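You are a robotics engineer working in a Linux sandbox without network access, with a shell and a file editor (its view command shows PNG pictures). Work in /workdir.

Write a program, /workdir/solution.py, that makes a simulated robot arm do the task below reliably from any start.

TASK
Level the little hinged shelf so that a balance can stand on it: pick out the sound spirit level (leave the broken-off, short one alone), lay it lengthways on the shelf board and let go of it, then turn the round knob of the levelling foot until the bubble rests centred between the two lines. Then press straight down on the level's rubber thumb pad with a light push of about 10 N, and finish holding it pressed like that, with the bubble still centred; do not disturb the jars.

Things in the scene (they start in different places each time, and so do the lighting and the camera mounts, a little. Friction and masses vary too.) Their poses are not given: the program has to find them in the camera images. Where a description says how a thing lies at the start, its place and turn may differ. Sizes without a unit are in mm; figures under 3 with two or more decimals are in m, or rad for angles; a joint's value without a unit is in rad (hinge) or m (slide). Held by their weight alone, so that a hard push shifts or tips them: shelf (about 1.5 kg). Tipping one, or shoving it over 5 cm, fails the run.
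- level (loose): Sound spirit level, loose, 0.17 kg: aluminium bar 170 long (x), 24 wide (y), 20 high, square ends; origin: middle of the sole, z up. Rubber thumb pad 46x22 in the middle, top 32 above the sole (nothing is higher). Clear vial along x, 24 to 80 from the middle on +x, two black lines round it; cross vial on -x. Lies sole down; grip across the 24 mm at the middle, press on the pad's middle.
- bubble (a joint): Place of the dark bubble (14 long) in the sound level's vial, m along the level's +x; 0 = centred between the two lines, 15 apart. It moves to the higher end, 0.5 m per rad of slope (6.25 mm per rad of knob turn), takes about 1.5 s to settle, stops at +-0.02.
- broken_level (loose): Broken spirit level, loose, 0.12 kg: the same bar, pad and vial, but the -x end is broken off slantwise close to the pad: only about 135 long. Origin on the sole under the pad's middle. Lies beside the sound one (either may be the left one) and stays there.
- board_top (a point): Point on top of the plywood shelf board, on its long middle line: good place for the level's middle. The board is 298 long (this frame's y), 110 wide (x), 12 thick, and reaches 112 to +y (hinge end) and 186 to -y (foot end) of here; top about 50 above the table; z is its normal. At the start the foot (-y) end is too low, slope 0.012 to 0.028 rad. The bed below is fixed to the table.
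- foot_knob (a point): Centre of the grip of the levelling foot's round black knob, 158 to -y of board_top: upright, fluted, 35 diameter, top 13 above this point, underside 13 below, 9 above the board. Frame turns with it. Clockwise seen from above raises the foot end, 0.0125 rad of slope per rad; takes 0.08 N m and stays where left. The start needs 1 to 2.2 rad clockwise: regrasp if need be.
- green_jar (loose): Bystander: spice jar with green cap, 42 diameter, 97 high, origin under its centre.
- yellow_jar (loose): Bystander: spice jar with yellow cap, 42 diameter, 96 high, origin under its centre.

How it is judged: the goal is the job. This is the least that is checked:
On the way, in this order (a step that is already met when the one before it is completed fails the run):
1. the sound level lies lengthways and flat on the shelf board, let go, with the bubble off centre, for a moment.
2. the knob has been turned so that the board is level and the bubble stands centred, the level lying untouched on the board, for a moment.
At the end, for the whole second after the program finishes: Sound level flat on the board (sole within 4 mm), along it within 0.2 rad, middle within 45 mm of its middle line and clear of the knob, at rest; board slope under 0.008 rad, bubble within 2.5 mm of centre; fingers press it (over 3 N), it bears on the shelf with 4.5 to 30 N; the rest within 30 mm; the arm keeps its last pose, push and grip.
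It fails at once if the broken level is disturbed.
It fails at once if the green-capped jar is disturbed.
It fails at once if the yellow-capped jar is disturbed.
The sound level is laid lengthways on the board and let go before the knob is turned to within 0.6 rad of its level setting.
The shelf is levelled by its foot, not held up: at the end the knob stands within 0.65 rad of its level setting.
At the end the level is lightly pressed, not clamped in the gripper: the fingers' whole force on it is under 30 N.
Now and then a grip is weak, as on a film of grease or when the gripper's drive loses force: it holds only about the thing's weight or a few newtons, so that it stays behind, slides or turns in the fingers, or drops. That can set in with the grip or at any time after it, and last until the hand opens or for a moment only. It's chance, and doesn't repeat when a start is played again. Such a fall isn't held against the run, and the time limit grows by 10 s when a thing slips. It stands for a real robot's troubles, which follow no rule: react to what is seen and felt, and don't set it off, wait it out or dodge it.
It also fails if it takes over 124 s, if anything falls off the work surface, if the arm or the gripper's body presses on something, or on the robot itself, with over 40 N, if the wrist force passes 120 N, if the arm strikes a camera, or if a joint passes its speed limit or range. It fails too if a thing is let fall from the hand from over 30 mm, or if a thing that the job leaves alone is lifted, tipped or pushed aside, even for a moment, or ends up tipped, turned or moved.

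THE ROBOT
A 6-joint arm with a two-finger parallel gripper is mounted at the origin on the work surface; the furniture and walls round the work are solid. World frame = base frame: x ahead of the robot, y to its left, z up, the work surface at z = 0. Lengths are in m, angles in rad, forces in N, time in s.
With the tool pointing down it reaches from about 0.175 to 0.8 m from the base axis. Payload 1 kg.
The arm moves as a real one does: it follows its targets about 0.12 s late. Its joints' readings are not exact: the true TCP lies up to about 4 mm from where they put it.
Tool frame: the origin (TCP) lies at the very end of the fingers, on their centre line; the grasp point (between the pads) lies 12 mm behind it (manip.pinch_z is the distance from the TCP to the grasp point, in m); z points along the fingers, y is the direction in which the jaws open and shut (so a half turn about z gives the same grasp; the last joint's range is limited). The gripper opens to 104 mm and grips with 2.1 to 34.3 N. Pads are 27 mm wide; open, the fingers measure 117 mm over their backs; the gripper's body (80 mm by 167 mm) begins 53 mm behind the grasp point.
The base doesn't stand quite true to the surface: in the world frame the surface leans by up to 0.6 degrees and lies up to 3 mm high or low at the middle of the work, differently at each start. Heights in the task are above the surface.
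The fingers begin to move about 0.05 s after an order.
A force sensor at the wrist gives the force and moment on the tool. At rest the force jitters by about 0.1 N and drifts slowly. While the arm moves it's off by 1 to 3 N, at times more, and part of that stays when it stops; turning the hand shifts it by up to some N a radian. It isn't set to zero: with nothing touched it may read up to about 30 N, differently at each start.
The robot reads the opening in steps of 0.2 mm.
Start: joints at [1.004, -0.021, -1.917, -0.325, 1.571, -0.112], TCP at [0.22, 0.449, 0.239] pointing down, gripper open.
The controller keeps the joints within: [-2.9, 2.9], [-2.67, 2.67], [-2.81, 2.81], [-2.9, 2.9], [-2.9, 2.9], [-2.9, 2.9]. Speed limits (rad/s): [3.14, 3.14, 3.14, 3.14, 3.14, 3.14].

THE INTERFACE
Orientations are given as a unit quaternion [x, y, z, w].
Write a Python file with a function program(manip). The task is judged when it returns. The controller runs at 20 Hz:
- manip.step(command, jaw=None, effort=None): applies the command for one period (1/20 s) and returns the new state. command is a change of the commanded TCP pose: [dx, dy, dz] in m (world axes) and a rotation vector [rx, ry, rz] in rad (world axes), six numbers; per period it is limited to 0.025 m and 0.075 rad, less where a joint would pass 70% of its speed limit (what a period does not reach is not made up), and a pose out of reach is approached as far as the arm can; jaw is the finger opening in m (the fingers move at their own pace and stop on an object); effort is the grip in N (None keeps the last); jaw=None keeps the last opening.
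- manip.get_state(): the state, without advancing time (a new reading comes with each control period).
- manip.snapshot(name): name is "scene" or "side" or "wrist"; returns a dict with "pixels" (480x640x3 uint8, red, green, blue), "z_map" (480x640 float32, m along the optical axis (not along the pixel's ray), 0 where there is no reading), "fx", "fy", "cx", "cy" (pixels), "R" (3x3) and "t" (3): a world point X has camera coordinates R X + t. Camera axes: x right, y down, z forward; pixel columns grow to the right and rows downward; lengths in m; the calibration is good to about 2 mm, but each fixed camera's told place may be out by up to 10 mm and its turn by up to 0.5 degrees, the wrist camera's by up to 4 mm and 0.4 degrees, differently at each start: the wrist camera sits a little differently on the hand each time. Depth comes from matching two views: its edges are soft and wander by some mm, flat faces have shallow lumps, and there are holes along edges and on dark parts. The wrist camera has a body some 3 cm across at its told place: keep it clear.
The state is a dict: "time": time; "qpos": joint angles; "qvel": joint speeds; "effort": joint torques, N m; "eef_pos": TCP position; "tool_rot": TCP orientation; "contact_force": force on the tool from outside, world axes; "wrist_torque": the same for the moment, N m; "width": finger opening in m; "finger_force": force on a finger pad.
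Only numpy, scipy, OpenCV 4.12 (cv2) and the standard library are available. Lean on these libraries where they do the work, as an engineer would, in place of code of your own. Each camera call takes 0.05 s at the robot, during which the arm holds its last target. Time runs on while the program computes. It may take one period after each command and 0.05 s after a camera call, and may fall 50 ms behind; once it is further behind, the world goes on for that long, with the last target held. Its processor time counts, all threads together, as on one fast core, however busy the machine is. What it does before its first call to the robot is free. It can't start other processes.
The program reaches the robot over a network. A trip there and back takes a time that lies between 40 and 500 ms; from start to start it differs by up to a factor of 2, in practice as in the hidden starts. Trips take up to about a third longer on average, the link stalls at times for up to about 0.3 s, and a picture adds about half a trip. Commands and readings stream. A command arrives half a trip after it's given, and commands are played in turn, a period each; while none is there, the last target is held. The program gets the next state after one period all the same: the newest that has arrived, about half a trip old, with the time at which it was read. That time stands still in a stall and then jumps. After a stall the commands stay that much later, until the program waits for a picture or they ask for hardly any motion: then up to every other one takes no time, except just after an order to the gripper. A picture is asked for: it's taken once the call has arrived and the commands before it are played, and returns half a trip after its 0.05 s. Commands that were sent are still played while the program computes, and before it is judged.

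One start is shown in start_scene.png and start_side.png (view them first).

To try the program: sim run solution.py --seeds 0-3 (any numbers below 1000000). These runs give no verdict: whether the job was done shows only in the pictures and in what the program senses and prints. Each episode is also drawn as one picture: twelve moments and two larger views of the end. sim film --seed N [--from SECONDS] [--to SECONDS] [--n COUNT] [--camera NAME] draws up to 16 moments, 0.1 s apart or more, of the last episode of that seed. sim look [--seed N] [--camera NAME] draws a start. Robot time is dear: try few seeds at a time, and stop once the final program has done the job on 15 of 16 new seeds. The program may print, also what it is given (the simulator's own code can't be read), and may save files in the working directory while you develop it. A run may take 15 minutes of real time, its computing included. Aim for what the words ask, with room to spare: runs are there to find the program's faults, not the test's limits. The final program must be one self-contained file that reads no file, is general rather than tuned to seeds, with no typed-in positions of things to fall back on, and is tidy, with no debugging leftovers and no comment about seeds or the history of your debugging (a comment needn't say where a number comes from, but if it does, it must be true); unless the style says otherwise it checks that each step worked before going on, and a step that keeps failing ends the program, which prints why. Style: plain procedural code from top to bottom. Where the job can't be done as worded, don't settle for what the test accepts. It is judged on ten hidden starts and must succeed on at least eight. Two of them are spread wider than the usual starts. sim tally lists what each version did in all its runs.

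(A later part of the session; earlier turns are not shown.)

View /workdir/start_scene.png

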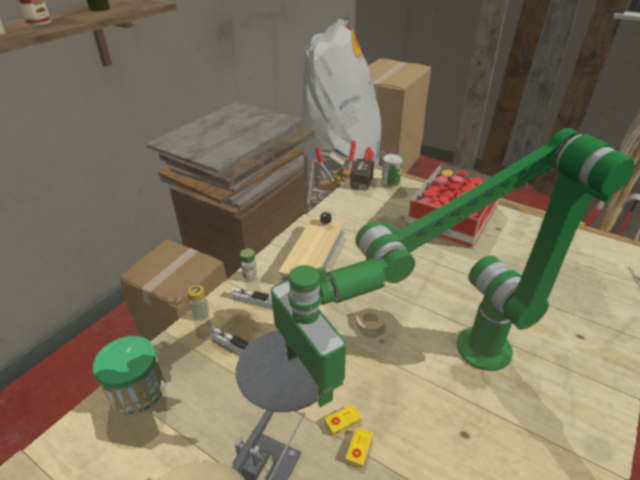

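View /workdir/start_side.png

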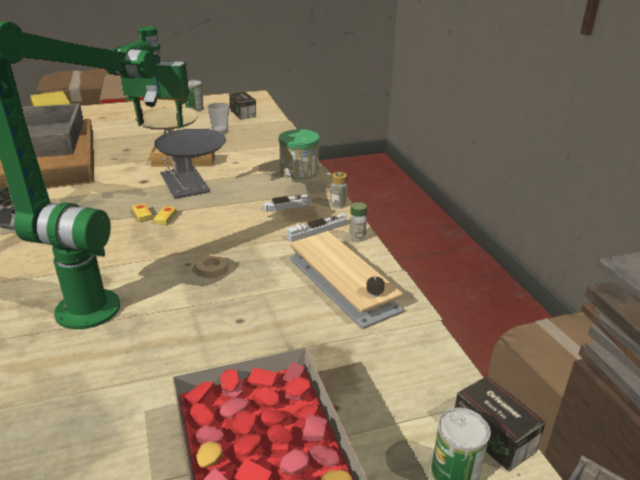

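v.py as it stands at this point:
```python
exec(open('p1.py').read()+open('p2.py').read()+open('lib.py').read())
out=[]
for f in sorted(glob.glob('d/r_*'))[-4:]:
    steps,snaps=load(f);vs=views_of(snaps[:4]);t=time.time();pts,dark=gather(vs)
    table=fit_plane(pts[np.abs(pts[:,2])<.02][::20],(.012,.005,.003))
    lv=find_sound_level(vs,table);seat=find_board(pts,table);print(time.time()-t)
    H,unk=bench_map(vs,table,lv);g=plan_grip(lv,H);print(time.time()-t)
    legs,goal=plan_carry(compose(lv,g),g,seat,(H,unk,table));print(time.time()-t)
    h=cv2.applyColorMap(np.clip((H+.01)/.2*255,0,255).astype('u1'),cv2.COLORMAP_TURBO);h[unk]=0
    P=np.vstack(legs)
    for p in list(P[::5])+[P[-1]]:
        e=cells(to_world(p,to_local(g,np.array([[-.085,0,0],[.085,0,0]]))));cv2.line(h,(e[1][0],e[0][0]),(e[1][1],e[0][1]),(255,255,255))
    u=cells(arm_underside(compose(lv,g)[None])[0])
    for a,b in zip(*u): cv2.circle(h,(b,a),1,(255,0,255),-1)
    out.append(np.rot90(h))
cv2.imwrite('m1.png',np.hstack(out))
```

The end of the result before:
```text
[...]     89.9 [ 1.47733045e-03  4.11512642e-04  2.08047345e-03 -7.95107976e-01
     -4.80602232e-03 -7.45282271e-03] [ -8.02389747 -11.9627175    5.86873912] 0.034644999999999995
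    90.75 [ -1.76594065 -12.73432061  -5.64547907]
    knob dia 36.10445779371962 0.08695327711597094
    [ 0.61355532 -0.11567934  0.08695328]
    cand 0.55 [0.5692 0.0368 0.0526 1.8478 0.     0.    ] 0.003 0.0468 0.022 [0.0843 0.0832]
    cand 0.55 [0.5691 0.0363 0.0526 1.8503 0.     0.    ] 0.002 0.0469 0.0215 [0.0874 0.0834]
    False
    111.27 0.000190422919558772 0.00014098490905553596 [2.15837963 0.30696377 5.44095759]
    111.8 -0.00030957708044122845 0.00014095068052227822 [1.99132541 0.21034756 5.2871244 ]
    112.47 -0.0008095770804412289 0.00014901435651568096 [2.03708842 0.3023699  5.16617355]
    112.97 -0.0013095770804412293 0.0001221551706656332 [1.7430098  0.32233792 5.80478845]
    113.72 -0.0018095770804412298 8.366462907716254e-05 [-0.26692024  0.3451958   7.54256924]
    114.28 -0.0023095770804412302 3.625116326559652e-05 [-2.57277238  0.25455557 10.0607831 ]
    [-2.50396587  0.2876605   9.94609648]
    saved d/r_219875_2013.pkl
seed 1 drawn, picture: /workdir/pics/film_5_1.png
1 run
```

```bash
cd /workdir; cat > v.py <<'E'
exec(open('p1.py').read()+open('p2.py').read()+open('lib.py').read())
steps,snaps=load(sorted(glob.glob('d/r_*'))[-1])
print([(i,round(s[2]['time'],1)) for i,s in enumerate(snaps)])
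ims=[cv2.resize(s[1]['pixels'][...,::-1],None,fx=.6,fy=.6) for s in snaps[5:]]
while len(ims)%5: ims.append(ims[0]*0)
cv2.imwrite('m1.png',np.vstack([np.hstack(ims[i:i+5]) for i in range(0,len(ims),5)]))
z=0
for c,j,e,st in steps:
    z+=c[2]
    if 32.5<st['time']<35.5 or 58.4<st['time']<62.5 or 109.3<st['time']<112: print(round(st['time'],2),round(z*1000,2),(st['eef_pos']*1000).round(2),st['qpos'][5].round(3),st['contact_force'].round(1),st['wrist_torque'].round(3),round(st['width'],4),round(st['finger_force'],1))
E
python3 v.py
```

View /workdir/m1.png

View /workdir/pics/film_5_1.png

```text
[(0, 2.3), (1, 4.4), (2, 6.5), (3, 8.6), (4, 10.6), (5, 15.3), (6, 21.2), (7, 22.9), (8, 26.3), (9, 29.5), (10, 38.2), (11, 40.1), (12, 44.7), (13, 50.5), (14, 55.0), (15, 64.0), (16, 66.7), (17, 68.7), (18, 73.3), (19, 79.1), (20, 83.8), (21, 92.3), (22, 95.1), (23, 96.7), (24, 101.3), (25, 105.9), (26, 115.3), (27, 118.3)]
32.51 -179.28 [566.94  38.68  60.4 ] 1.264 [-3.6 -9.4 -7.4] [ 0.001  0.017 -0.071] 0.0238 25.0
32.55 -179.28 [566.92  38.67  59.87] 1.264 [-3.9 -9.2 -7.5] [ 0.011  0.017 -0.063] 0.0238 25.0
32.6 -179.28 [566.93  38.68  59.52] 1.264 [-3.7 -9.5 -7.7] [ 0.004  0.022 -0.066] 0.0238 25.0
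32.65 -179.28 [566.97  38.67  59.38] 1.264 [-3.7 -9.4 -7.5] [-0.002  0.023 -0.058] 0.0238 25.0
32.66 -179.28 [566.97  38.67  59.37] 1.264 [-3.7 -9.4 -7.3] [ 0.003  0.018 -0.059] 0.0238 25.0
32.71 -179.3 [567.01  38.67  59.35] 1.264 [-3.9 -9.3 -7.2] [-0.001  0.016 -0.065] 0.0238 25.0
32.76 -179.36 [567.02  38.67  59.35] 1.264 [-3.9 -9.3 -7.1] [ 0.004  0.019 -0.065] 0.0238 25.0
32.84 -179.51 [567.03  38.67  59.35] 1.264 [-3.9 -9.3 -7.3] [ 0.007  0.017 -0.06 ] 0.0238 25.0
32.89 -179.75 [567.03  38.67  59.35] 1.264 [-3.8 -9.3 -7.2] [-0.002  0.017 -0.065] 0.0238 25.0
32.92 -180.08 [567.03  38.67  59.35] 1.264 [-3.8 -9.4 -7.2] [ 0.001  0.023 -0.063] 0.0238 25.0
32.97 -180.46 [567.03  38.67  59.35] 1.264 [-3.8 -9.4 -7.1] [ 0.006  0.018 -0.057] 0.0238 25.0
33.02 -180.85 [567.02  38.67  59.34] 1.264 [-3.9 -9.3 -7. ] [ 0.007  0.014 -0.058] 0.0238 25.0
33.08 -181.25 [566.97  38.68  59.3 ] 1.264 [-3.9 -9.3 -7.2] [-0.003  0.014 -0.058] 0.0238 25.0
33.12 -181.64 [566.96  38.68  59.28] 1.264 [-4.  -9.3 -7.2] [ 0.004  0.019 -0.059] 0.0238 25.0
33.21 -182.03 [566.98  38.67  59.19] 1.264 [-3.9 -9.4 -7.1] [-0.004  0.016 -0.054] 0.0238 25.0
33.26 -182.43 [566.98  38.67  59.04] 1.264 [-3.6 -9.3 -6.8] [ 0.     0.014 -0.063] 0.0238 25.0
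33.31 -182.82 [566.98  38.67  58.8 ] 1.264 [-3.6 -9.6 -7. ] [-0.004  0.014 -0.054] 0.0238 25.0
33.34 -183.21 [566.97  38.68  58.6 ] 1.264 [-3.8 -9.4 -7.1] [-0.003  0.019 -0.055] 0.0238 25.0
33.39 -183.6 [566.96  38.68  58.24] 1.264 [-3.7 -9.5 -7.7] [ 0.002  0.016 -0.065] 0.0238 25.0
33.45 -184.0 [566.94  38.68  57.79] 1.264 [-3.5 -9.2 -7.2] [ 0.004  0.015 -0.058] 0.0238 25.0
33.5 -184.39 [566.94  38.67  57.4 ] 1.264 [-4.  -9.1 -7.3] [ 0.004  0.018 -0.06 ] 0.0238 25.0
33.55 -184.78 [566.94  38.68  57.  ] 1.264 [-4.1 -8.8 -7.5] [ 0.004  0.02  -0.058] 0.0238 25.0
33.6 -185.18 [566.94  38.68  56.61] 1.264 [-4.1 -9.1 -7.5] [ 0.001  0.02  -0.064] 0.0238 25.0
33.65 -185.57 [566.94  38.68  56.22] 1.264 [-3.7 -9.1 -7.2] [-0.003  0.02  -0.058] 0.0238 25.0
33.7 -185.96 [566.99  38.63  55.89] 1.264 [-3.7 -8.7 -6.7] [-0.04   0.024 -0.058] 0.0238 25.0
33.73 -186.35 [567.1   38.64  55.86] 1.266 [-3.7 -9.1 -6.7] [-0.042  0.008 -0.062] 0.0238 25.0
33.77 -186.75 [567.2   38.67  55.78] 1.267 [-3.5 -9.1 -6.6] [-0.069  0.016 -0.058] 0.0238 25.0
33.83 -187.14 [567.3   38.68  55.68] 1.268 [-3.8 -9.  -5.8] [-0.106  0.073 -0.084] 0.0238 25.0
33.89 -187.53 [567.49  38.67  55.51] 1.267 [-4.3 -9.3 -5. ] [-0.167  0.109 -0.094] 0.0238 25.0
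33.94 -187.93 [567.68  38.66  55.39] 1.266 [-4.7 -9.2 -4.1] [-0.22   0.147 -0.105] 0.0238 25.0
33.98 -187.75 [567.85  38.66  55.37] 1.266 [-4.4 -9.7 -3.4] [-0.235  0.188 -0.097] 0.0238 25.0
34.02 -187.16 [568.1   38.65  55.35] 1.266 [-4.9 -9.8 -1.6] [-0.22   0.292 -0.088] 0.0238 25.0
34.08 -186.14 [568.34  38.65  55.34] 1.265 [-5.2 -9.6  0.2] [-0.221  0.405 -0.089] 0.0238 25.0
34.12 -184.95 [568.59  38.65  55.33] 1.265 [-5.6 -9.6  1.3] [-0.204  0.481 -0.071] 0.0238 25.0
34.17 -183.93 [568.83  38.66  55.33] 1.265 [-6.1 -9.4  2.2] [-0.199  0.546 -0.071] 0.0238 25.0
34.23 -183.34 [569.08  38.67  55.33] 1.265 [-6.7 -9.5  3.5] [-0.197  0.605 -0.071] 0.0238 25.0
34.29 -183.17 [569.41  38.68  55.32] 1.265 [-6.8 -9.7  4.8] [-0.183  0.694 -0.069] 0.0238 25.0
34.34 -183.17 [569.66  38.69  55.32] 1.265 [-7.2 -9.8  5.7] [-0.174  0.756 -0.07 ] 0.0238 25.0
34.41 -183.17 [569.87  38.7   55.32] 1.265 [-7.3 -9.4  6. ] [-0.162  0.768 -0.074] 0.0238 25.0
34.46 -183.17 [569.87  38.7   55.32] 1.265 [-7.2 -9.5  5.9] [-0.163  0.77  -0.073] 0.0238 25.0
34.5 -183.17 [569.87  38.7   55.33] 1.265 [-7.1 -9.5  5.8] [-0.168  0.782 -0.065] 0.0238 25.0
34.55 -183.17 [569.85  38.7   55.36] 1.265 [-4.4 -9.3  2.4] [-0.169  0.208 -0.078] 0.0238 25.0
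34.6 -183.17 [569.73  38.69  55.39] 1.265 [-2.2 -9.1 -0.7] [-0.123 -0.24  -0.066] 0.0238 25.0
34.63 -183.17 [569.48  38.65  55.39] 1.263 [-2.5 -9.3 -0.5] [-0.168 -0.2   -0.064] 0.0238 25.0
34.63 -183.17 [569.48  38.65  55.39] 1.263 [-2.5 -9.3 -0.5] [-0.168 -0.2   -0.064] 0.0238 25.0
34.67 -183.17 [569.15  38.61  55.38] 1.262 [-2.7 -9.4 -1.7] [-0.174 -0.176 -0.064] 0.0238 25.0
34.73 -183.17 [568.85  38.56  55.37] 1.262 [-2.4 -9.5 -2.5] [-0.181 -0.236 -0.018] 0.0238 25.0
34.83 -183.17 [568.48  38.51  55.36] 1.264 [-2.2 -9.4 -2.8] [-0.197 -0.236 -0.014] 0.0238 25.0
34.88 -183.17 [568.37  38.5   55.36] 1.264 [-2.  -9.5 -3. ] [-0.209 -0.224 -0.007] 0.0238 25.0
34.95 -183.17 [568.24  38.49  55.36] 1.265 [-2.2 -9.5 -3.1] [-0.215 -0.218 -0.004] 0.0238 25.0
35.0 -183.17 [568.17  38.49  55.36] 1.265 [-2.3 -9.6 -3.1] [-0.218 -0.205 -0.009] 0.0238 25.0
35.02 -183.17 [568.15  38.48  55.36] 1.265 [-2.5 -9.6 -3.3] [-0.22  -0.203 -0.006] 0.0238 25.0
35.02 -183.17 [568.15  38.48  55.36] 1.265 [-2.5 -9.6 -3.3] [-0.22  -0.203 -0.006] 0.0238 25.0
35.06 -183.17 [568.1   38.48  55.36] 1.265 [-2.3 -9.3 -3.4] [-0.22  -0.207 -0.003] 0.0238 25.0
35.11 -183.17 [568.02  38.48  55.36] 1.266 [-2.4 -9.3 -3.1] [-0.225 -0.2   -0.012] 0.0238 25.0
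35.16 -183.17 [567.95  38.47  55.36] 1.266 [-2.5 -9.4 -3.1] [-0.224 -0.204 -0.003] 0.0238 25.0
35.29 -183.17 [567.81  38.46  55.36] 1.266 [-2.5 -9.2 -3.3] [-0.221 -0.194 -0.017] 0.0238 25.0
35.33 -183.17 [567.5   38.89  55.13] 1.268 [-3.  -9.2 -5.4] [ 0.034 -0.002 -0.064] 0.025 0.0
35.38 -183.17 [566.17  39.19  53.94] 1.272 [-3.2 -8.3 -6.4] [ 0.03   0.033 -0.057] 0.0336 0.0
35.45 -183.17 [565.95  39.16  53.76] 1.271 [-3.6 -8.8 -5.1] [ 0.02   0.01  -0.062] 0.0443 0.0
58.44 -176.79 [ 611.65 -116.21   61.85] -1.002 [  0.7 -13.3  -5.7] [-0.115  0.081 -0.202] 0.075 0.0
58.49 -176.79 [ 611.68 -116.22   61.84] -1.002 [  0.6 -13.3  -5.8] [-0.111  0.081 -0.207] 0.075 0.0
58.54 -176.79 [ 611.69 -116.23   61.84] -1.002 [  0.8 -13.4  -5.8] [-0.113  0.086 -0.202] 0.075 0.0
58.58 -176.79 [ 611.7  -116.23   61.84] -1.002 [  0.9 -13.4  -5.9] [-0.112  0.083 -0.212] 0.075 0.0
58.63 -176.79 [ 611.7  -116.23   61.84] -1.002 [  0.8 -13.4  -5.8] [-0.113  0.079 -0.201] 0.075 0.0
58.68 -176.79 [ 611.7  -116.23   61.84] -1.002 [  0.9 -13.4  -5.8] [-0.116  0.083 -0.211] 0.075 0.0
58.73 -176.79 [ 611.7  -116.23   61.84] -1.002 [  0.8 -13.3  -5.9] [-0.12   0.085 -0.209] 0.075 0.0
58.77 -176.79 [ 611.7  -116.23   61.84] -1.002 [  0.9 -13.2  -5.8] [-0.11   0.087 -0.207] 0.075 0.0
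58.83 -176.79 [ 611.7  -116.23   61.84] -1.002 [  0.9 -13.4  -5.9] [-0.121  0.086 -0.199] 0.075 0.0
58.88 -176.79 [ 611.7  -116.23   61.84] -1.002 [  0.8 -13.3  -5.9] [-0.117  0.084 -0.212] 0.073 0.0
58.93 -176.79 [ 611.7  -116.23   61.84] -1.002 [  0.9 -13.2  -5.9] [-0.117  0.081 -0.209] 0.0634 0.0
58.98 -176.79 [ 611.7  -116.23   61.84] -1.002 [  0.7 -13.3  -5.9] [-0.11   0.081 -0.214] 0.0529 0.0
59.02 -176.79 [ 611.71 -116.23   61.84] -1.002 [  0.8 -13.4  -5.9] [-0.126  0.083 -0.203] 0.0392 0.0
59.08 -176.79 [ 611.76 -116.39   61.85] -1.002 [  1.8 -14.3  -6.1] [-0.155 -0.025 -0.209] 0.0346 15.0
59.14 -176.79 [ 611.76 -116.4    61.85] -1.002 [  2.1 -14.1  -6. ] [-0.152 -0.053 -0.2  ] 0.0346 15.0
59.15 -176.79 [ 611.76 -116.4    61.85] -1.002 [  2. -14.  -6.] [-0.157 -0.049 -0.208] 0.0346 15.0
59.15 -176.79 [ 611.76 -116.4    61.85] -1.002 [  2. -14.  -6.] [-0.157 -0.049 -0.208] 0.0346 15.0
59.27 -176.79 [ 611.76 -116.4    61.85] -1.002 [  1.8 -14.1  -5.9] [-0.152 -0.041 -0.207] 0.0346 15.0
59.32 -176.79 [ 611.76 -116.39   61.85] -1.002 [  2.  -14.3  -6. ] [-0.153 -0.043 -0.204] 0.0346 15.0
59.38 -176.79 [ 611.76 -116.39   61.85] -1.002 [  1.8 -14.2  -5.9] [-0.151 -0.04  -0.205] 0.0346 15.0
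59.43 -176.79 [ 611.76 -116.39   61.85] -1.002 [  2.  -14.2  -6. ] [-0.147 -0.039 -0.205] 0.0346 15.0
59.48 -176.79 [ 611.76 -116.39   61.85] -1.002 [  2.  -14.1  -6. ] [-0.152 -0.035 -0.214] 0.0346 15.0
59.53 -176.79 [ 611.76 -116.39   61.85] -1.002 [  1.9 -14.2  -5.9] [-0.15  -0.043 -0.211] 0.0346 15.0
59.58 -176.79 [ 611.76 -116.39   61.85] -1.002 [  2.  -14.1  -6. ] [-0.154 -0.031 -0.211] 0.0346 15.0
59.62 -176.79 [ 611.76 -116.39   61.85] -1.002 [  1.9 -14.2  -5.9] [-0.151 -0.035 -0.203] 0.0346 15.0
59.67 -176.79 [ 611.76 -116.39   61.85] -1.002 [  2.  -14.1  -6. ] [-0.152 -0.043 -0.204] 0.0346 15.0
59.73 -176.79 [ 611.76 -116.4    61.85] -1.002 [  1.9 -14.   -5.9] [-0.157 -0.047 -0.192] 0.0346 15.0
59.76 -176.79 [ 611.75 -116.4    61.85] -1.001 [  1.9 -14.2  -6.1] [-0.162 -0.05  -0.127] 0.0346 15.0
59.81 -176.79 [ 611.76 -116.4    61.86] -0.994 [  1.8 -13.8  -5.9] [-0.154 -0.018 -0.103] 0.0346 15.0
59.86 -176.79 [ 611.77 -116.4    61.89] -0.982 [  1.4 -14.   -4.8] [-0.12   0.077 -0.101] 0.0346 15.0
59.93 -176.79 [ 611.8  -116.4    61.95] -0.95 [  0.2 -14.4  -2.5] [-0.044  0.316 -0.099] 0.0346 15.0
59.98 -176.79 [ 611.83 -116.4    62.01] -0.923 [ -1.3 -14.1  -1.8] [ 0.022  0.539 -0.089] 0.0346 15.0
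60.04 -176.79 [ 611.87 -116.39   62.08] -0.886 [ -3.5 -13.4   1. ] [ 0.093  0.832 -0.091] 0.0346 15.0
60.09 -176.79 [ 611.89 -116.39   62.15] -0.853 [ -4.7 -12.4   2.7] [ 0.161  1.035 -0.078] 0.0346 15.1
60.14 -176.79 [ 611.89 -116.39   62.26] -0.818 [ -5.4 -12.8   2. ] [ 0.186  1.08  -0.08 ] 0.0346 15.1
60.17 -176.79 [ 611.9  -116.38   62.33] -0.795 [ -6.1 -14.    3. ] [ 0.118  1.122 -0.089] 0.0346 15.1
60.23 -176.79 [ 611.91 -116.38   62.43] -0.761 [ -6.2 -12.8   3.8] [ 0.223  1.22  -0.088] 0.0346 15.1
60.28 -176.79 [ 612.01 -116.36   62.56] -0.72 [ -5.5 -13.3   3.7] [ 0.182  1.079 -0.089] 0.0346 15.1
60.33 -176.79 [ 612.03 -116.35   62.67] -0.686 [ -5.2 -13.    3.3] [ 0.133  1.163 -0.092] 0.0346 15.1
60.38 -176.79 [ 612.04 -116.36   62.77] -0.651 [ -6.1 -12.6   3.9] [ 0.221  1.253 -0.081] 0.0346 15.1
60.43 -176.79 [ 612.14 -116.34   62.9 ] -0.616 [ -5.6 -13.6   2.8] [ 0.125  1.071 -0.095] 0.0346 15.0
60.48 -176.79 [ 612.15 -116.34   63.  ] -0.581 [ -6.5 -14.1   4.3] [ 0.168  1.186 -0.084] 0.0346 15.0
60.53 -176.79 [ 612.17 -116.34   63.1 ] -0.547 [ -7.6 -13.2   4.6] [ 0.167  1.268 -0.08 ] 0.0346 15.0
60.54 -176.79 [ 612.17 -116.34   63.12] -0.541 [ -7.8 -13.    5. ] [ 0.164  1.283 -0.087] 0.0346 15.0
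60.54 -176.79 [ 612.17 -116.34   63.12] -0.541 [ -7.8 -13.    5. ] [ 0.164  1.283 -0.087] 0.0346 15.0
60.59 -176.79 [ 612.27 -116.33   63.24] -0.506 [ -7.1 -12.8   4.7] [ 0.133  1.107 -0.084] 0.0346 15.0
60.64 -176.79 [ 612.28 -116.32   63.34] -0.471 [ -6.8 -12.3   6.1] [ 0.125  1.213 -0.081] 0.0346 15.0
60.78 -176.79 [ 612.41 -116.32   63.65] -0.373 [ -9.1 -12.3   6.6] [ 0.095  1.304 -0.081] 0.0346 15.0
60.84 -176.79 [ 612.44 -116.31   63.78] -0.332 [ -7.8 -12.5   6.7] [ 0.079  1.274 -0.061] 0.0346 15.0
60.89 -176.79 [ 612.53 -116.31   63.88] -0.299 [ -8.9 -12.1   6.8] [ 0.083  1.323 -0.073] 0.0346 15.0
60.93 -176.79 [ 612.53 -116.31   63.95] -0.276 [ -7.9 -11.8   6.6] [ 0.075  1.391 -0.069] 0.0346 15.0
60.96 -176.79 [ 612.56 -116.3    64.  ] -0.263 [ -7.9 -11.8   6.3] [ 0.057  1.309 -0.071] 0.0346 15.0
61.01 -176.79 [ 612.64 -116.3    64.07] -0.242 [ -8.2 -12.1   6.2] [ 0.044  1.301 -0.074] 0.0346 15.0
61.06 -176.79 [ 612.64 -116.28   64.09] -0.225 [ -9.1 -11.9   6.5] [ 0.095  1.355 -0.079] 0.0346 15.0
61.12 -176.79 [ 612.64 -116.28   64.13] -0.214 [ -9.3 -11.8   7. ] [ 0.076  1.387 -0.084] 0.0346 15.0
61.17 -176.79 [ 612.64 -116.28   64.14] -0.208 [ -9.  -11.7   6.7] [ 0.084  1.399 -0.087] 0.0346 15.0
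61.22 -176.79 [ 612.64 -116.28   64.15] -0.206 [ -9.3 -11.7   6.8] [ 0.085  1.401 -0.086] 0.0346 15.0
61.27 -176.79 [ 612.64 -116.28   64.16] -0.205 [ -8.8 -11.9   6.8] [ 0.08   1.408 -0.08 ] 0.0346 15.0
61.29 -176.79 [ 612.64 -116.28   64.16] -0.204 [ -9.  -12.    6.8] [ 0.084  1.402 -0.084] 0.0346 15.0
61.29 -176.79 [ 612.64 -116.28   64.16] -0.204 [ -9.  -12.    6.8] [ 0.084  1.402 -0.084] 0.0346 15.0
61.42 -176.79 [ 612.64 -116.29   64.16] -0.204 [ -8.9 -11.9   6.8] [ 0.085  1.405 -0.087] 0.0346 15.0
61.49 -176.79 [ 612.64 -116.28   64.16] -0.204 [ -9.  -12.1   6.7] [ 0.08   1.406 -0.08 ] 0.0346 15.0
61.54 -176.79 [ 612.64 -116.29   64.16] -0.204 [ -9.  -12.    6.7] [ 0.087  1.409 -0.088] 0.0346 15.0
61.59 -176.79 [ 612.64 -116.29   64.16] -0.204 [ -9.  -11.9   6.7] [ 0.088  1.406 -0.076] 0.0346 15.0
61.63 -176.79 [ 612.64 -116.28   64.16] -0.204 [ -9.  -12.    6.7] [ 0.088  1.408 -0.087] 0.0346 15.0
61.68 -176.79 [ 612.64 -116.28   64.16] -0.204 [ -9.  -12.    6.8] [ 0.082  1.407 -0.081] 0.0346 15.0
61.74 -176.79 [ 612.64 -116.28   64.16] -0.204 [ -9.  -12.    6.7] [ 0.082  1.409 -0.09 ] 0.0346 15.0
61.79 -176.79 [ 612.64 -116.28   64.16] -0.204 [ -9.  -11.9   6.7] [ 0.084  1.41  -0.082] 0.0346 15.0
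61.84 -176.79 [ 612.35 -115.76   63.43] -0.197 [ -0.6 -13.2  -5.3] [-0.06   0.052 -0.224] 0.0367 0.0
61.87 -176.79 [ 611.68 -115.07   62.22] -0.199 [ -2.2 -12.   -6. ] [ 0.043  0.078 -0.212] 0.0409 0.0
61.92 -176.79 [ 611.17 -115.83   61.47] -0.199 [ -2.1 -12.4  -5.7] [-0.091  0.105 -0.209] 0.0524 0.0
61.97 -176.79 [ 611.25 -115.51   61.3 ] -0.2 [ -2.2 -13.   -6. ] [-0.046  0.098 -0.22 ] 0.0652 0.0
61.99 -176.79 [ 611.24 -115.55   61.22] -0.2 [ -1.8 -13.1  -5.5] [-0.043  0.093 -0.216] 0.0693 0.0
62.04 -176.79 [ 611.06 -116.17   61.16] -0.2 [ -1.8 -13.2  -5.5] [-0.056  0.085 -0.215] 0.073 0.0
62.09 -176.79 [ 610.98 -116.5    61.13] -0.201 [ -2.1 -13.3  -5.5] [-0.045  0.092 -0.213] 0.0744 0.0
62.19 -176.79 [ 611.17 -115.87   61.12] -0.201 [ -1.5 -12.8  -5.6] [-0.006  0.077 -0.216] 0.0749 0.0
62.24 -176.79 [ 611.07 -116.18   61.12] -0.201 [ -2.1 -12.8  -5.7] [-0.045  0.09  -0.212] 0.075 0.0
62.29 -176.79 [ 611.09 -116.27   61.16] -0.202 [ -1.9 -12.8  -5.7] [-0.05   0.089 -0.21 ] 0.075 0.0
62.34 -176.79 [ 611.11 -116.28   61.17] -0.202 [ -1.8 -12.8  -5.8] [-0.054  0.085 -0.213] 0.075 0.0
62.39 -176.38 [ 611.13 -116.3    61.18] -0.202 [ -1.9 -12.9  -6. ] [-0.05   0.091 -0.208] 0.075 0.0
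62.43 -174.56 [ 611.14 -116.28   61.19] -0.202 [ -1.8 -12.8  -6.1] [-0.047  0.096 -0.215] 0.075 0.0
62.48 -170.34 [ 611.17 -116.23   61.2 ] -0.202 [ -1.8 -12.8  -5.9] [-0.049  0.092 -0.209] 0.075 0.0
109.32 -152.82 [568.48  37.16  88.08] 1.257 [-3.4 -9.6 -5.5] [ 0.016  0.02  -0.052] 0.0005 0.0
109.37 -153.06 [568.49  37.1   87.84] 1.257 [-3.5 -9.3 -5.8] [ 0.015  0.023 -0.061] 0.0005 0.0
109.42 -153.31 [568.49  37.04  87.59] 1.257 [-3.8 -9.2 -5.8] [ 0.017  0.019 -0.057] 0.0005 0.0
109.48 -153.56 [568.5   36.98  87.27] 1.257 [-3.6 -9.1 -5.9] [ 0.032  0.023 -0.051] 0.0005 0.0
109.53 -153.8 [568.5   36.95  87.02] 1.257 [-3.3 -9.  -5.7] [ 0.019  0.019 -0.054] 0.0005 0.0
109.58 -154.05 [568.51  36.93  86.78] 1.257 [-3.4 -9.1 -6.1] [ 0.021  0.023 -0.057] 0.0005 0.0
109.59 -154.29 [568.51  36.92  86.74] 1.257 [-3.2 -9.  -6.1] [ 0.022  0.022 -0.058] 0.0005 0.0
109.64 -154.54 [568.51  36.91  86.49] 1.257 [-3.3 -9.3 -5.7] [ 0.024  0.014 -0.057] 0.0005 0.0
109.69 -154.79 [568.51  36.9   86.27] 1.257 [-3.5 -9.6 -5.8] [ 0.013  0.025 -0.058] 0.0005 0.0
109.74 -155.03 [568.51  36.9   86.03] 1.257 [-3.3 -9.5 -5.5] [ 0.015  0.022 -0.057] 0.0005 0.0
109.79 -155.28 [568.51  36.89  85.8 ] 1.257 [-3.6 -9.5 -5.7] [ 0.01   0.023 -0.055] 0.0005 0.0
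109.88 -155.53 [568.51  36.89  85.34] 1.257 [-3.6 -9.7 -5.8] [ 0.022  0.025 -0.058] 0.0005 0.0
109.93 -155.77 [568.51  36.89  85.1 ] 1.257 [-3.6 -9.9 -5.8] [ 0.019  0.018 -0.055] 0.0005 0.0
109.97 -156.02 [568.52  36.89  84.9 ] 1.257 [ -3.5 -10.   -5.5] [ 0.016  0.034 -0.058] 0.0005 0.2
110.03 -156.26 [568.63  36.9   84.85] 1.257 [ -4.1 -10.   -4.3] [ 0.016  0.167 -0.046] 0.0005 0.6
110.08 -156.51 [568.78  36.92  84.83] 1.257 [-4.2 -9.6 -3.9] [ 0.004  0.194 -0.054] 0.0005 0.9
110.11 -156.76 [568.88  36.93  84.82] 1.257 [-4.4 -9.6 -3.7] [ 0.02   0.222 -0.057] 0.0005 1.1
110.12 -157.0 [568.93  36.93  84.82] 1.257 [-4.5 -9.4 -3.4] [ 0.014  0.238 -0.059] 0.0005 1.2
110.17 -157.25 [569.08  36.95  84.8 ] 1.257 [-4.8 -9.5 -2.4] [ 0.008  0.27  -0.057] 0.0005 1.5
110.22 -157.16 [569.24  36.97  84.78] 1.257 [-5.  -9.5 -1.5] [ 0.011  0.309 -0.063] 0.0005 1.9
110.29 -156.84 [569.45  36.99  84.75] 1.257 [-5.4 -9.4 -0.5] [ 0.01   0.373 -0.061] 0.0005 2.5
110.34 -156.3 [569.61  37.01  84.73] 1.257 [-5.7 -9.5  0.5] [ 0.009  0.407 -0.06 ] 0.0005 2.9
110.42 -155.67 [569.84  37.04  84.71] 1.257 [-5.8 -9.6  0.9] [ 0.013  0.449 -0.059] 0.0005 3.3
110.47 -155.13 [570.    37.06  84.7 ] 1.257 [-5.8 -9.6  1.6] [ 0.011  0.48  -0.056] 0.0005 3.5
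110.52 -154.81 [570.15  37.08  84.69] 1.257 [-5.9 -9.4  2.1] [ 0.005  0.496 -0.063] 0.0005 3.8
110.57 -154.72 [570.31  37.09  84.69] 1.257 [-6.1 -9.3  2.4] [ 0.008  0.53  -0.064] 0.0005 4.0
110.62 -154.72 [570.46  37.11  84.67] 1.257 [-6.1 -9.2  2.8] [ 0.011  0.543 -0.062] 0.0005 4.2
110.67 -154.72 [570.55  37.13  84.67] 1.257 [-6.  -9.4  2.8] [ 0.004  0.542 -0.055] 0.0005 4.3
110.72 -154.72 [570.55  37.13  84.67] 1.257 [-6.  -9.3  2.9] [ 0.001  0.553 -0.061] 0.0005 4.3
110.77 -154.72 [570.55  37.13  84.67] 1.257 [-6.  -9.3  3. ] [ 0.004  0.537 -0.058] 0.0005 4.3
110.79 -154.72 [570.54  37.12  84.67] 1.257 [-5.8 -9.4  3. ] [ 0.006  0.474 -0.055] 0.0005 4.3
110.84 -154.72 [570.5   37.12  84.7 ] 1.257 [-3.8 -9.2  1.7] [ 0.019  0.12  -0.061] 0.0005 3.7
110.89 -154.72 [570.45  37.12  84.73] 1.257 [-2.2 -9.2  0.4] [ 0.028 -0.187 -0.064] 0.0005 3.0
110.97 -154.72 [570.4   37.11  84.74] 1.257 [-1.5 -9.1  0.2] [ 0.014 -0.275 -0.051] 0.0005 2.7
111.02 -154.72 [570.4   37.09  84.74] 1.257 [-1.5 -8.6  0.3] [ 0.135 -0.255 -0.054] 0.0005 2.8
111.07 -154.72 [570.38  37.1   84.75] 1.257 [-1.3 -9.5 -0.1] [ 0.013 -0.305 -0.051] 0.0005 2.7
111.12 -154.72 [570.37  37.1   84.75] 1.257 [-1.3 -9.2 -0. ] [ 0.015 -0.308 -0.055] 0.0005 2.7
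111.17 -154.72 [570.38  37.1   84.75] 1.257 [-1.3 -9.4 -0. ] [ 0.019 -0.293 -0.057] 0.0005 2.7
111.22 -154.72 [570.38  37.09  84.74] 1.257 [-1.4 -8.9  0.1] [ 0.077 -0.279 -0.053] 0.0005 2.7
111.27 -154.72 [570.38  37.1   84.75] 1.257 [-1.3 -9.3 -0. ] [ 0.005 -0.302 -0.049] 0.0005 2.7
111.31 -155.22 [570.38  37.1   84.75] 1.257 [-1.3 -9.2 -0.2] [ 0.018 -0.297 -0.045] 0.0005 2.7
111.36 -155.22 [570.38  37.09  84.74] 1.257 [-1.5 -9.2 -0. ] [ 0.056 -0.287 -0.054] 0.0005 2.7
111.41 -155.22 [570.38  37.1   84.75] 1.257 [-1.4 -9.5 -0.2] [ 0.025 -0.296 -0.049] 0.0005 2.7
111.48 -155.22 [570.38  37.1   84.74] 1.257 [-1.4 -9.4 -0. ] [ 0.034 -0.296 -0.05 ] 0.0005 2.7
111.53 -155.22 [570.38  37.1   84.74] 1.257 [-1.4 -9.4 -0. ] [ 0.041 -0.29  -0.058] 0.0005 2.7
111.57 -155.22 [570.38  37.1   84.74] 1.257 [-1.5 -9.4 -0.2] [ 0.038 -0.283 -0.051] 0.0005 2.7
111.6 -155.22 [570.38  37.1   84.75] 1.257 [-1.5 -9.5 -0.1] [ 0.039 -0.298 -0.066] 0.0005 2.7
111.65 -155.22 [570.38  37.1   84.74] 1.257 [-1.5 -9.4 -0.2] [ 0.042 -0.293 -0.057] 0.0005 2.7
111.7 -155.22 [570.38  37.1   84.75] 1.257 [-1.5 -9.5 -0.3] [ 0.042 -0.288 -0.055] 0.0005 2.7
111.75 -155.22 [570.38  37.1   84.74] 1.257 [-1.5 -9.3 -0.1] [ 0.043 -0.295 -0.051] 0.0005 2.7
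111.8 -155.22 [570.39  37.1   84.75] 1.257 [-1.5 -9.4 -0.2] [ 0.043 -0.284 -0.051] 0.0005 2.7
111.88 -155.72 [570.39  37.1   84.75] 1.257 [-1.6 -9.3 -0.3] [ 0.042 -0.28  -0.053] 0.0005 2.6
111.93 -155.72 [570.39  37.1   84.75] 1.257 [-1.5 -9.4 -0.2] [ 0.039 -0.28  -0.056] 0.0005 2.6
111.96 -155.72 [570.39  37.1   84.75] 1.257 [-1.5 -9.4 -0.3] [ 0.036 -0.269 -0.052] 0.0005 2.6
111.99 -155.72 [570.39  37.1   84.75] 1.257 [-1.5 -9.4 -0.3] [ 0.042 -0.268 -0.05 ] 0.0005 2.6
```

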